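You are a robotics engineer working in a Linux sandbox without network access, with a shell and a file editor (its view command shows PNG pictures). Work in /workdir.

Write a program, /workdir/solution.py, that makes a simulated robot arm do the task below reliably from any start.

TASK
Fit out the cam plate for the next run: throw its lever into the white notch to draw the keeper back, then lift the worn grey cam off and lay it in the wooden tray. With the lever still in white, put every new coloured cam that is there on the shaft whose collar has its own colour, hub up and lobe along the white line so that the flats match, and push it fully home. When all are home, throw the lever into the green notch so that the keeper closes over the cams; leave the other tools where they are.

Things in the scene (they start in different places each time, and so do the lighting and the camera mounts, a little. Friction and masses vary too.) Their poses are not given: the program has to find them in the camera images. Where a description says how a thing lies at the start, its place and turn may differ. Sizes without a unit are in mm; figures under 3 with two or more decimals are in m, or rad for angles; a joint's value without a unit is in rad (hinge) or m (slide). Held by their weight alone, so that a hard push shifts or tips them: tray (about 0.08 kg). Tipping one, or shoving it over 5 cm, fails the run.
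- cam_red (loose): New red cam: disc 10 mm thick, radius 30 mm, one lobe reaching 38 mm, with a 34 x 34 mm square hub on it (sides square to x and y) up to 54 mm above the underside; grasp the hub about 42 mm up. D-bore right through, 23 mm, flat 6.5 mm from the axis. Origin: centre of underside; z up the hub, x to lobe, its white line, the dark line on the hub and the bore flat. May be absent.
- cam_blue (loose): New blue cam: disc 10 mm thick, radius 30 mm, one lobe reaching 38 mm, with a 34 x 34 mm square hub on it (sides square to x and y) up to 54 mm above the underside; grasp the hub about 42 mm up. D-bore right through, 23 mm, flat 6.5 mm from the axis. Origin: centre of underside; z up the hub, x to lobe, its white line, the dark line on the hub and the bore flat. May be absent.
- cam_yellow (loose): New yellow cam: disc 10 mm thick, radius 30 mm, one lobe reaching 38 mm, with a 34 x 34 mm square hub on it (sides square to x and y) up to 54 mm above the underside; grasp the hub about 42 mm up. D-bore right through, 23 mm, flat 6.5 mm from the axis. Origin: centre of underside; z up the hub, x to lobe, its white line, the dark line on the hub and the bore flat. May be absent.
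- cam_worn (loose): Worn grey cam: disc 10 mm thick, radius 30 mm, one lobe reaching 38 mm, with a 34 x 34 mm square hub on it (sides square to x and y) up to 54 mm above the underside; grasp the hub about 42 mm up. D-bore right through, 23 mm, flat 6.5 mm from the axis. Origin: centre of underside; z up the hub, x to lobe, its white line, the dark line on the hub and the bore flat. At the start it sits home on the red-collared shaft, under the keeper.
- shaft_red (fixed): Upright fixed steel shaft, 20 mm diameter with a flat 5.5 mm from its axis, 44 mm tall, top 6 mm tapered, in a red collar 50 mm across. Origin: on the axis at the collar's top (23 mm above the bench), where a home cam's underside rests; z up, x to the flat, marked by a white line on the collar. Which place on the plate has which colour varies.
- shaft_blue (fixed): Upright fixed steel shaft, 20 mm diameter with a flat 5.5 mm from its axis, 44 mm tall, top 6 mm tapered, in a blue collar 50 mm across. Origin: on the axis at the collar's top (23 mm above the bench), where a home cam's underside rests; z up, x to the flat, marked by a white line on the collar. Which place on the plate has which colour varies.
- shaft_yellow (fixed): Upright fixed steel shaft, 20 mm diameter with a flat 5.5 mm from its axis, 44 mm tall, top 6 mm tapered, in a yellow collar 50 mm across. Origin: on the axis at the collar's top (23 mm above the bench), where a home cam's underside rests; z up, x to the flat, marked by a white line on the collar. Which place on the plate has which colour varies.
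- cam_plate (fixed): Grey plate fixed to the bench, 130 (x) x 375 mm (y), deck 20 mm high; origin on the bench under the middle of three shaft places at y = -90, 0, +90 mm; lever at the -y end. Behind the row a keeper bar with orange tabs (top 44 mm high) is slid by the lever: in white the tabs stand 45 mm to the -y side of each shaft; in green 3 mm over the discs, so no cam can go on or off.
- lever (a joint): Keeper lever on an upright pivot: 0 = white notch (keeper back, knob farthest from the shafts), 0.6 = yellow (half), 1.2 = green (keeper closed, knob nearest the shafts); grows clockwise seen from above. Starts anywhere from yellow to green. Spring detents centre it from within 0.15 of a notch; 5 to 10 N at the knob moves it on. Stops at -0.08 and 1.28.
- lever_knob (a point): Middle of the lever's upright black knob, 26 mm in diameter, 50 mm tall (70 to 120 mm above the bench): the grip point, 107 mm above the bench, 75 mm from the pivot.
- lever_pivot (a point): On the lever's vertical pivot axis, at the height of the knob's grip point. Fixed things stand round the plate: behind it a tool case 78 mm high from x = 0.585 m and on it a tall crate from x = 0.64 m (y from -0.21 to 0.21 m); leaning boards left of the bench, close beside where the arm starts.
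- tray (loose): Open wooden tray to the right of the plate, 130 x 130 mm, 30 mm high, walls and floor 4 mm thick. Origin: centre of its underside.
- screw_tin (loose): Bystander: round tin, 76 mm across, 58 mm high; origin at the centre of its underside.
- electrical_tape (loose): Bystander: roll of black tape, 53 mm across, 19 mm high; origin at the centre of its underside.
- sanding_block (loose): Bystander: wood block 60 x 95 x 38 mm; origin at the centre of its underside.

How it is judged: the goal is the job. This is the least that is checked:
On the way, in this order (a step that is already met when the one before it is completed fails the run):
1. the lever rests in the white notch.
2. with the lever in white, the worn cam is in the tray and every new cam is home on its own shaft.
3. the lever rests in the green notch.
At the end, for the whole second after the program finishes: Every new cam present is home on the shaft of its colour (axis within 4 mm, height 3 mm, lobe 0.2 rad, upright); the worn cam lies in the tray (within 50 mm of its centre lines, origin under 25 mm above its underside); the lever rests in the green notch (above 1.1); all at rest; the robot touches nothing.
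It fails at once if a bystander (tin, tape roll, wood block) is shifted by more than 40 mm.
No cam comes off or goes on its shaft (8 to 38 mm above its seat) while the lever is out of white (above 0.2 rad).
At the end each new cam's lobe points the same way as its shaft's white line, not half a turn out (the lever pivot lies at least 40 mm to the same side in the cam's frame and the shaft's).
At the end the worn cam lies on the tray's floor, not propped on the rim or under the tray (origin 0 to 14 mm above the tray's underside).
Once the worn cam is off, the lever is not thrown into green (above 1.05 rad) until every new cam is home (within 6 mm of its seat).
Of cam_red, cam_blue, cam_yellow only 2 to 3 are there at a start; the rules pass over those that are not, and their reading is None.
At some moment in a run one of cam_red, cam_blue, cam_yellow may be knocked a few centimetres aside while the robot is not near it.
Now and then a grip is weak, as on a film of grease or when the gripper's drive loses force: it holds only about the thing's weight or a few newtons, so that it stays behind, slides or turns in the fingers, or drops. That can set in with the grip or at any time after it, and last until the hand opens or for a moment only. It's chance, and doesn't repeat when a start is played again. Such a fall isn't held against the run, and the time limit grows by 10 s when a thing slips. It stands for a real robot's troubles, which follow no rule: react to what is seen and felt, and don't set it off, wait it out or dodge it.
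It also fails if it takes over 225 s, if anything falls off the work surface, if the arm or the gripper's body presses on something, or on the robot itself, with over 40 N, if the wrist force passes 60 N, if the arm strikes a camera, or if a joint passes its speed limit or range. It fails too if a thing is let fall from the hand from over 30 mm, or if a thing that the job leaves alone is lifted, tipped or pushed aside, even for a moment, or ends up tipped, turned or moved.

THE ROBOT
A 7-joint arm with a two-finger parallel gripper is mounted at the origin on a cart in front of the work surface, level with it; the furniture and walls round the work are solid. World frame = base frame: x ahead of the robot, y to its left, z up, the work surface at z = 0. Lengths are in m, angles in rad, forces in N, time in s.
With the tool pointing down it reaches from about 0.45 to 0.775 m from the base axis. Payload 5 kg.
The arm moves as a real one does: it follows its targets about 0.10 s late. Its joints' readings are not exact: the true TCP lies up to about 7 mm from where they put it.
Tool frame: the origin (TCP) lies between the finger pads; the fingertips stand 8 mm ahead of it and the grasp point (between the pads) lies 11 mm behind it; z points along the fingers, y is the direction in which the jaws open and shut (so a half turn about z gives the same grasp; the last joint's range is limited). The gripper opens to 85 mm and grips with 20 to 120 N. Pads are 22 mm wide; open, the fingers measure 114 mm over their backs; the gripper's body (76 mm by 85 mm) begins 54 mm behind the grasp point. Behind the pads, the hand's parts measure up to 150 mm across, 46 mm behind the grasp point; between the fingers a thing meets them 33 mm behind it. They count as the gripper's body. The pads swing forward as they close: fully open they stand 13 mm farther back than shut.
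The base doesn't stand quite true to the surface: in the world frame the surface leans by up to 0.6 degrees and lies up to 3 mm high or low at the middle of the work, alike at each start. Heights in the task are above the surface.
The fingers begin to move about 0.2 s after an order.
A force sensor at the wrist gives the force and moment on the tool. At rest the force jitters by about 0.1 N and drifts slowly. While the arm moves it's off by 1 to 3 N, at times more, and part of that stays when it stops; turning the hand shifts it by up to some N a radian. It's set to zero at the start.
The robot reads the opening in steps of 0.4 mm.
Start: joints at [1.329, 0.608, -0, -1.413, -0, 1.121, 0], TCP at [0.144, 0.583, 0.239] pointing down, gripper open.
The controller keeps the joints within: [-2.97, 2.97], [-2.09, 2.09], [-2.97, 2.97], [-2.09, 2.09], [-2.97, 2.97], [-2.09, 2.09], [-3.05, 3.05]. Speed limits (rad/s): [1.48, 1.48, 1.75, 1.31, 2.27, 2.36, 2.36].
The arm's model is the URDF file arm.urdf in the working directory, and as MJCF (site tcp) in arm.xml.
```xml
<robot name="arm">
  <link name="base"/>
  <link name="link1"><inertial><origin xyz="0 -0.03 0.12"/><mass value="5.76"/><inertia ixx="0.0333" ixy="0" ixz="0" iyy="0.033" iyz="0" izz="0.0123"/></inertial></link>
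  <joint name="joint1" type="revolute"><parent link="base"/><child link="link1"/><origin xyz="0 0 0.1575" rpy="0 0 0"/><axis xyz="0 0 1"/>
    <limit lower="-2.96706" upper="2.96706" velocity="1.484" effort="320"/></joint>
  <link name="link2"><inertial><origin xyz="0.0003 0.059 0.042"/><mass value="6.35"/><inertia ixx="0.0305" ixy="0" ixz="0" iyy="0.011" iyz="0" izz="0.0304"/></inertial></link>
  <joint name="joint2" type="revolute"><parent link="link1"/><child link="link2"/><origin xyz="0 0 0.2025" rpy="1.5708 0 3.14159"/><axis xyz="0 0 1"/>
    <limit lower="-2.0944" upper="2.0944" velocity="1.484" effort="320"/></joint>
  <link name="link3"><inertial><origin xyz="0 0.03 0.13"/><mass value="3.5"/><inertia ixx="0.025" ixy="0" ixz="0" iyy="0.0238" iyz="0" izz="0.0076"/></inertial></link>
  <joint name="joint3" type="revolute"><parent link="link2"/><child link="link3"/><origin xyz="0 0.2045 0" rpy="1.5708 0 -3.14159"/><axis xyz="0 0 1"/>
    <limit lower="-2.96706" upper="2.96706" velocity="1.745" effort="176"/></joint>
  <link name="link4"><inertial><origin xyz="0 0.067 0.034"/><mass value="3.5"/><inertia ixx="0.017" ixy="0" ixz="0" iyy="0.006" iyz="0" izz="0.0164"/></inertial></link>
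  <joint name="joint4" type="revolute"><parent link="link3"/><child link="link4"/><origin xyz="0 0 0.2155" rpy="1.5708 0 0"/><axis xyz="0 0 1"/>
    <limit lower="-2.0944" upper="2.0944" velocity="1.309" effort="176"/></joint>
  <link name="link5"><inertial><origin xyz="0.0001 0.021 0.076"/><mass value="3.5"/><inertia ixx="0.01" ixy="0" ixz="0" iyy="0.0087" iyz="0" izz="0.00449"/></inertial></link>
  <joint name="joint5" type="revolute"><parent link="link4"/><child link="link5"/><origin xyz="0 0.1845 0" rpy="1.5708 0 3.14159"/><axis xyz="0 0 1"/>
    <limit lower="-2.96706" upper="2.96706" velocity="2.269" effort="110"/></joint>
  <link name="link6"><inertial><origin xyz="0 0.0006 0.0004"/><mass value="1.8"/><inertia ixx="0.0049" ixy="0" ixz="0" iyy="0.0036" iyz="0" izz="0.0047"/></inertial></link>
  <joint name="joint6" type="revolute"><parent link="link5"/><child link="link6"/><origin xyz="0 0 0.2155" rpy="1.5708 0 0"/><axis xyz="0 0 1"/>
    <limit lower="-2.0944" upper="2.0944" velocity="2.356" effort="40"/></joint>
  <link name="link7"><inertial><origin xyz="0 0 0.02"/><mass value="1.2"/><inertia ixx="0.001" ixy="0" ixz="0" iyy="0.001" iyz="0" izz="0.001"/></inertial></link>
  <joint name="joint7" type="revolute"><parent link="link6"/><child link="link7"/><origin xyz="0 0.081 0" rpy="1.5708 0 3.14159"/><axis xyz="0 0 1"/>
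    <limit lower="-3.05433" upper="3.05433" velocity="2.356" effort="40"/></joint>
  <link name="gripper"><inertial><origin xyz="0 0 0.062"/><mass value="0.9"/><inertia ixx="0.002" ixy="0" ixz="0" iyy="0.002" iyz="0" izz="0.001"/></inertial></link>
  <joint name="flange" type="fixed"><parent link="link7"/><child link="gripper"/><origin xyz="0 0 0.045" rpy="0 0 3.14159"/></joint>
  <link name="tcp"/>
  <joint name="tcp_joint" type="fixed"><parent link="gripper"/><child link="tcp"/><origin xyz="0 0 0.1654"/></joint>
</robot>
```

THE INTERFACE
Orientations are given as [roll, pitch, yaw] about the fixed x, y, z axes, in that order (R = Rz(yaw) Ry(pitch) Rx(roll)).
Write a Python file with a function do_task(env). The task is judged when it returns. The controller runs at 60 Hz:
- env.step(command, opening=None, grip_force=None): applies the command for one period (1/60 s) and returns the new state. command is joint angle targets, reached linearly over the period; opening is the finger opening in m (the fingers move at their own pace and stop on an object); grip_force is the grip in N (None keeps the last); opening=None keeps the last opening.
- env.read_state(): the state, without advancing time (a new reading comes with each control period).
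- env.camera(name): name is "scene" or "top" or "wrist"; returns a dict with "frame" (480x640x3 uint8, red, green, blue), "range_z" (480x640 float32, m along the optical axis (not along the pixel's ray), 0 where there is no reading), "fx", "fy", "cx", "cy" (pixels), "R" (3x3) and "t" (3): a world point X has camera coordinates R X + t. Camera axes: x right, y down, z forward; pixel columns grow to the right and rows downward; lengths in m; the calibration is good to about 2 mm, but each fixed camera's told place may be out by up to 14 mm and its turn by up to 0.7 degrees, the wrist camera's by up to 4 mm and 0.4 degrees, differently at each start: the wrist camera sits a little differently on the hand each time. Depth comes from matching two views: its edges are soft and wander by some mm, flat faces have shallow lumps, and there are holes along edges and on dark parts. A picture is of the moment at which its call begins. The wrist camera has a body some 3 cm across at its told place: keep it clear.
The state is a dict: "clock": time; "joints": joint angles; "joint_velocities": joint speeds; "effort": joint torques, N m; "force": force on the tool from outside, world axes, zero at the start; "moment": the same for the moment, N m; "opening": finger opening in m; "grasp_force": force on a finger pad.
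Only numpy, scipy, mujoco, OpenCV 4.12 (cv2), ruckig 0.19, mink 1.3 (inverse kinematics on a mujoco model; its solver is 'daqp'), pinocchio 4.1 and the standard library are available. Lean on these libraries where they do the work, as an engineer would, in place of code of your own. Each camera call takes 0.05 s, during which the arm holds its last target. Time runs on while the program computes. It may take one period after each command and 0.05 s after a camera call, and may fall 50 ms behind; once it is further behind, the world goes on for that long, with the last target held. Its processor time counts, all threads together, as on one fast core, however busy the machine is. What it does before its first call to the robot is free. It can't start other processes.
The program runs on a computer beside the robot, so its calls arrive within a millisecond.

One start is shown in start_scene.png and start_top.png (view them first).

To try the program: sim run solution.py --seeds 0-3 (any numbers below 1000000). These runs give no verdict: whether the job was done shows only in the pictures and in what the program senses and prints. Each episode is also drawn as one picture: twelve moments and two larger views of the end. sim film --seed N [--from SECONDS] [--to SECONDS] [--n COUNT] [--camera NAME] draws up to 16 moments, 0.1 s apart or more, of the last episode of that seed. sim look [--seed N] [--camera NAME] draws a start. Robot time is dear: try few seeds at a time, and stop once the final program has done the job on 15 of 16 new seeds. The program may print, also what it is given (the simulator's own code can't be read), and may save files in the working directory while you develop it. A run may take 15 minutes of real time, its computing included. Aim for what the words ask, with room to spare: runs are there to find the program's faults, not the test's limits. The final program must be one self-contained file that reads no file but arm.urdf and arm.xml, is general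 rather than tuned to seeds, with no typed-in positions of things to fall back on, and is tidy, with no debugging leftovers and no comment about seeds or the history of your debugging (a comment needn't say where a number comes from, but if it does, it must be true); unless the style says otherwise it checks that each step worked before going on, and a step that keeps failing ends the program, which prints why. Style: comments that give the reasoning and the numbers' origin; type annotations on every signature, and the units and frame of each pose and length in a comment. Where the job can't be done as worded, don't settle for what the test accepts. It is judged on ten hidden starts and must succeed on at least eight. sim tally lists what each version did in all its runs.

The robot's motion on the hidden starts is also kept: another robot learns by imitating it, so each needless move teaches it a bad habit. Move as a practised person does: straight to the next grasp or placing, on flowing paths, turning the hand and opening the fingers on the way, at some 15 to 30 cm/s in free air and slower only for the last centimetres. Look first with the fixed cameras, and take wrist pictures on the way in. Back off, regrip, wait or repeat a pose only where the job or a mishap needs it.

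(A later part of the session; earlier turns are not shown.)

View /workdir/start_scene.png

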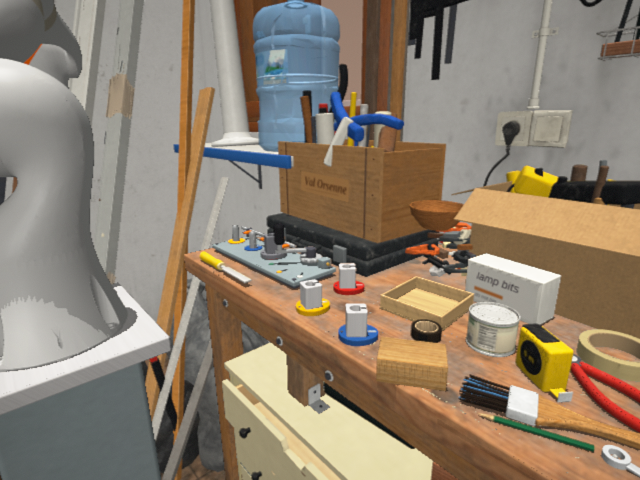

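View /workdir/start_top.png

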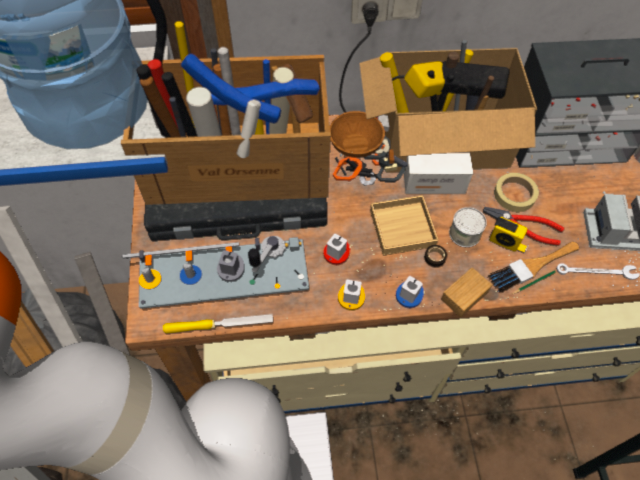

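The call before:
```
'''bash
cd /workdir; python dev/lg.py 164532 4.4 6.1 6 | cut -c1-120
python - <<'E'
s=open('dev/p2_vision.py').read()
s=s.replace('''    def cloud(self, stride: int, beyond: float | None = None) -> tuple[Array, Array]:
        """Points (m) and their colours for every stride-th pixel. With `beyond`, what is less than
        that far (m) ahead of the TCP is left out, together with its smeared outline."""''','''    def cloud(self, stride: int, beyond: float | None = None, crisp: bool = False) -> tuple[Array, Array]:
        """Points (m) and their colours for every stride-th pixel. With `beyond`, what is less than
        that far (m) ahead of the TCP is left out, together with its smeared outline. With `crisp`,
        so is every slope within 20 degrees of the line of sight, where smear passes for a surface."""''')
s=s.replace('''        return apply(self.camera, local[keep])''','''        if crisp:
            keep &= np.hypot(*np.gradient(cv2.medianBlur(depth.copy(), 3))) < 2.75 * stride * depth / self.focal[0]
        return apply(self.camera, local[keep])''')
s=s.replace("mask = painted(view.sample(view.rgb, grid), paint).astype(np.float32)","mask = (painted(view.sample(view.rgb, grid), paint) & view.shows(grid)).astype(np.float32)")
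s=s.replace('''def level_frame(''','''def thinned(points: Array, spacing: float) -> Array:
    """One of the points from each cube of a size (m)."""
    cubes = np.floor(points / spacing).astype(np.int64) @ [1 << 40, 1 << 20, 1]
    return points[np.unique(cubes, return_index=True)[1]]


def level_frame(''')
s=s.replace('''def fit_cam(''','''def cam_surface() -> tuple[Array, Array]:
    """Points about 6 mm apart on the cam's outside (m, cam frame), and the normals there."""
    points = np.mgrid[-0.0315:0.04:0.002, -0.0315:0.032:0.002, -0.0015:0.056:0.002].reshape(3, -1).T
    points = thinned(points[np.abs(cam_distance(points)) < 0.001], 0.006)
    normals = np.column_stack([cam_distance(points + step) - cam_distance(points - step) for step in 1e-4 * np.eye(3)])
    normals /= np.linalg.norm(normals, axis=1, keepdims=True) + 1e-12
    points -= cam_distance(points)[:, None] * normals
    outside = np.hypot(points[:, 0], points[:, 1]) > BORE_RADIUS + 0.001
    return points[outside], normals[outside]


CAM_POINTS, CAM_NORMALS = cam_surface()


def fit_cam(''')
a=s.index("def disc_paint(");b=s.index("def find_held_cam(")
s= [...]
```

```text
4.41 [467.6 -27.8  96. ] -0.67 lag [-0.  0.  0.] F [ 0.6  0.3 -0.1] M [-0.  -0.2 -0.1] op 33.3 g 0.0 0.0
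4.51 [467.6 -27.8  96. ] -0.67 lag [-0.1 -0.   0.1] F [-1.4 -0.4  6.7] M [-2.8  5.5 -0.4] op 24.9 g 26.6 0.0
4.61 [467.6 -27.9  96. ] -0.67 lag [ 0.  -0.   0.1] F [-1.5 -0.5  6.3] M [-2.7  5.3 -0.4] op 24.9 g 26.5 0.0
4.71 [466.7 -29.   96. ] -0.65 lag [0.7 0.9 0.1] F [-1.1  0.9  6.1] M [-0.5  4.9 -0.9] op 24.9 g 26.5 0.0
4.81 [464.2 -32.5  96. ] -0.59 lag [2.1 3.2 0.1] F [-0.1  4.9  6. ] M [ 8.   3.  -3.6] op 24.9 g 26.6 0.0
4.91 [460.3 -38.9  96. ] -0.49 lag [3.4 6.  0. ] F [-2.7  5.2  6.9] M [ 7.2  8.2 -3.4] op 24.9 g 26.8 0.0
5.01 [456.3 -47.4  96. ] -0.37 lag [3.4 8.  0. ] F [-5.9  5.1  9.7] M [ 6.2 12.7 -2.5] op 24.9 g 27.1 0.0
5.11 [453.2 -56.6  96. ] -0.24 lag [2.5 8.7 0. ] F [-7.2  3.9 11. ] M [ 3.3 15.8 -1.4] op 24.9 g 27.4 0.0
5.21 [451.4 -66.2  96. ] -0.11 lag [1.4 9.  0. ] F [-7.1  1.8 12.4] M [-0.8 16.9 -0.4] op 24.9 g 27.6 0.0
5.31 [450.8 -75.9  96. ] 0.02 lag [0.2 9.  0.1] F [-8.1  0.2 14.5] M [-5.4 16.9  0.3] op 24.9 g 27.8 0.0
5.41 [451.4 -85.6  96. ] 0.15 lag [-1.   9.3  0. ] F [-9.9  3.6 15.3] M [ 1.8 20.2 -1.6] op 24.9 g 28.3 0.0
5.51 [453.3 -95.1  96. ] 0.28 lag [-2.1  9.   0. ] F [-9.4  1.5 15.8] M [-3.6 19.5 -0.8] op 24.9 g 28.4 0.0
5.61 [ 456.  -103.4   96. ] 0.40 lag [-2.9  7.7  0. ] F [-8.3 -1.  15.9] M [-7.9 18.2  0.4] op 24.9 g 28.3 0.0
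5.71 [ 458.4 -108.9   96. ] 0.48 lag [-2.6  5.2  0.1] F [-7.4 -2.7 16. ] M [-10.2  15.2   1.5] op 24.9 g 28.1 0.0
5.81 [ 459.5 -111.3   96. ] 0.51 lag [-1.4  2.3  0.1] F [-5.5 -2.9 14.1] M [-10.5  11.4   2.2] op 24.9 g 27.9 0.0
5.91 [ 459.7 -111.8   96. ] 0.52 lag [-0.4  0.4  0.2] F [-5.1 -2.6 12.2] M [-10.    8.8   2.3] op 24.9 g 27.7 0.0
6.01 [ 459.6 -111.8   96. ] 0.52 lag [-0.1 -0.1  0.2] F [-4.  -2.6 11.2] M [-10.1   7.3   2.2] op 24.9 g 27.6 0.054
  score 0.65  score 0.73data/s0.pkl 0.17 [0.492 0.095] -0.09 [ 0.581 -0.36 ] 0.0 {'blue': -0.09, 'ye
  score 0.66  score 0.66data/s1.pkl 0.15 [0.483 0.101] -0.09 [ 0.593 -0.382] 0.0 {'blue': 0.09, 'yel
  score 0.61  score 0.57data/s2.pkl 0.15 [0.473 0.138] 0.09 [ 0.559 -0.376] -0.13 {'blue': 0.09, 'ye
  score 0.62  score 0.67data/s3.pkl 0.15 [0.486 0.079] 0.04 [ 0.581 -0.4  ] 0.0 {'blue': 0.0, 'yello
  score 0.6  score 0.54data/s4.pkl 0.15 [0.483 0.116] -0.09 [ 0.568 -0.407] 0.0 {'blue': 0.09, 'yell
  score 0.69  score 0.69data/s5.pkl 0.15 [0.474 0.111] -0.04 [ 0.575 -0.408] 0.0 {'blue': -0.09, 'ye
  score 0.65  score 0.74data/s6.pkl 0.14 [0.468 0.114] -0.04 [ 0.573 -0.381] 0.0 {'blue': 0.09, 'yel
  score 0.62  score 0.65data/s7.pkl 0.15 [0.488 0.124] -0.04 [ 0.604 -0.311] 0.0 {'blue': 0.0, 'yell
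seed 0: ran (35.66 s, 0.19 s of it while the program computed)
  peaks (forces smoothed over 0.04 s; joint_speed as a share of its limit): {'wrist_N': 15.7, 'joint_speed': 0.7}
  printed:
        . 2.8 #2 32ms knob 1.223 r74.8; shaft blue [480.5   7.3  23. ] -0.897; shaft yellow [497.8 186.3  23. ] -0.613; worn [488.8  96.9  23. ] 0.253
      2.8 s  measure the plate: done
        . 3.5 #3 37ms knob 1.191 r73.4; red [ 399.7 -219.4    0.1] 0.174; shaft blue [480.3   6.   23.2] -0.885
        . bar -0.009511300661667499
      6.1 s  lever to white: done
        . grasp worn [ 0.49  0.1   0.05 -1.32 -0.    0.  ] swing 0.00 9ms
        . 8.3 #5 36ms shaft blue [481.4   7.1  22.7] -0.895; shaft yellow [498.3 186.1  22.7] -0.589; worn [489.8  96.9  22.7] 0.274
        . 11.6 #6 held [-0.3  0.  31.1] at [ 554.5 -288.8   92.5] yaw 0.273 tilt 0.006
        . 11.6 #6 20ms yellow [ 397.4 -331.2    0.7] -0.873
        . 12.9 #7 held [-0.2 -0.  31.1] at [ 566.3 -357.6    5.9] yaw 0.274 tilt 0.001
     13.2 s  worn cam: done
        . grasp yellow [ 0.4  -0.33  0.03 -0.87 -0.    0.  ] swing 0.00 8ms
        . 15.0 #8 19ms yellow [ 396.9 -330.6    1.9] -0.935
        . 18.3 #9 held [ 0.2  0.  31.1] at [487.6 129.6 134. ] yaw -0.627 tilt 0.011
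        . 18.3 #9 24ms shaft blue [481.3   7.8  22.4] -0.897; shaft red [490.1  97.2  22.7] 0.277
        . 20.5 #10 held [ 0.  0. 31.] at [498.3 186.9  22.7] yaw -0.589 tilt 0.003
     20.8 s  yellow cam: done
        . grasp red [ 0.4  -0.22  0.03  0.17 -0.    0.  ] swing 0.00 8ms
        . 23.2 #11 23ms red [ 397.1 -220.3    1. ] 0.155
        . 26.1 #12 held [ 0.5  0.  31.1] at [475.3  43.9 133.8] yaw 0.257 tilt 0.002
        . 26.1 #12 20ms shaft blue [480.2   7.   22.9] -0.898; shaft red [488.7  96.5  22.8] 0.279
        . 28.4 #13 held [ 0.5  0.  31. ] at [488.7  96.5  22.8] yaw 0.279 tilt 0.000
     28.7 s  red cam: done
        . 30.9 #14 8ms knob -0.009 r76.1
        . bar 1.1796021027257741
     33.5 s  lever to green: done
    log 158196 plate [489.2  96.8   0. ] yaw -0.096 tilt 0.000 tray [ 578.2 -357.6    1.8] yaw -0.061 tilt 0.000 mount [ 2.1 -1.1  1.6]
seed 1: ran (41.24 s, 0.19 s of it while the program computed)
  peaks (forces smoothed over 0.04 s; joint_speed as a share of its limit): {'wrist_N': 15.16, 'joint_speed': 0.76}
  printed:
        . 2.6 #2 32ms knob 1.180 r75.8; shaft blue [476.9 206.2  22.9] 0.153; shaft yellow [485.2 116.7  23. ] 0.019; worn [492.8  27.5  22.9] -0.063
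      2.6 s  measure the plate: done
        . 3.4 #3 24ms knob 1.168 r75.4; worn [492.5  26.6  22.3] -0.075
        . bar 0.03104474690515946
      6.0 s  lever to white: done
        . grasp worn [ 0.49  0.03  0.05 -0.07 -0.    0.  ] swing 0.00 10ms
        . 7.5 #5 32ms knob 0.006 r76.0; shaft yellow [484.5 116.3  22.6] 0.018; worn [492.5  27.   22.6] -0.053
        . 10.4 #6 held [-0.  0. 31.] at [ 549.2 -327.2  127.7] yaw -0.967 tilt 0.002
        . 10.4 #6 8ms 
        . 11.7 #7 held [ 0.3  0.  31. ] at [ 558.5 -395.9    4.3] yaw -1.150 tilt 0.007
     12.0 s  worn cam: done
        . grasp yellow [ 0.41 -0.32  0.03  0.09 -0.    0.  ] swing 0.00 8ms
        . 13.5 #8 50ms blue [ 403.7 -213.6   -0.3] 0.832; red [ 525.9 -254.1   -0.7] 0.600; yellow [ 405.8 -318.3    0.2] 0.295
        . grasp yellow [ 0.41 -0.32  0.03  0.29 -0.    0.  ] swing 0.00 12ms
        . 14.0 #9 32ms blue [ 403.3 -213.5   -0.5] 0.833; yellow [ 406.2 -318.1    0.2] 0.305
        . 17.0 #10 held [ 0.   0.  30.9] at [475.   61.6 134. ] yaw 0.054 tilt 0.008
        . 17.0 #10 20ms shaft red [493.1  27.1  22.7] -0.060; shaft yellow [484.9 116.6  22.7] 0.017
        . 19.2 #11 held [ 0.  0. 31.] at [484.9 116.6  22.9] yaw 0.017 tilt 0.001
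     19.5 s  yellow cam: done
        . grasp blue [ 0.4  -0.21  0.03  0.83 -0.    0.  ] swing 0.00 9ms
        . 21.5 #12 32ms blue [ 404.4 -212.8   -0. ] 0.833; red [ 526.7 -253.2   -0.1] 0.626
        . 24.5 #13 held [ 0.6 -0.  31.2] at [467.7 150.2 133.9] yaw 0.245 tilt 0.005
        . 24.5 #13 20ms shaft blue [477.1 206.9  23. ] 0.161; shaft red [493.4  27.8  22.7] -0.059
        . 26.7 #14 held [ 0.6 -0.  31.1] at [477.1 206.9  23.1] yaw 0.161 tilt 0.000
     27.0 s  blue cam: done
        . grasp red [ 0.53 -0.25  0.03  2.2  -0.    0.  ] swing 0.00 10ms
        . 29.5 #15 20ms red [ 526.8 -254.6   -0.3] 0.630
        . 32.0 #16 held [ 0.4  0.  31. ] at [500.2 -28.  135.2] yaw 0.079 tilt 0.009
        . 32.0 #16 12ms shaft red [492.2  25.6  22.3] -0.052
        . 34.2 #17 held [ 0.2  0.  31. ] at [492.2  25.9  22.6] yaw -0.052 tilt 0.003
     34.5 s  red cam: done
        . 36.5 #18 8ms knob 0.001 r76.9
        . bar 1.1672259777895972
     39.0 s  lever to green: done
    log 168343 plate [485.2 116.7   0. ] yaw 0.093 tilt 0.000 tray [ 570.4 -395.6    0.4] yaw -0.061 tilt 0.000 mount [1.8 2.8 1. ]
seed 0 drawn, picture: /workdir/pics/film_18_0.png
seed 1 drawn, picture: /workdir/pics/film_18_1.png
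2 run
```

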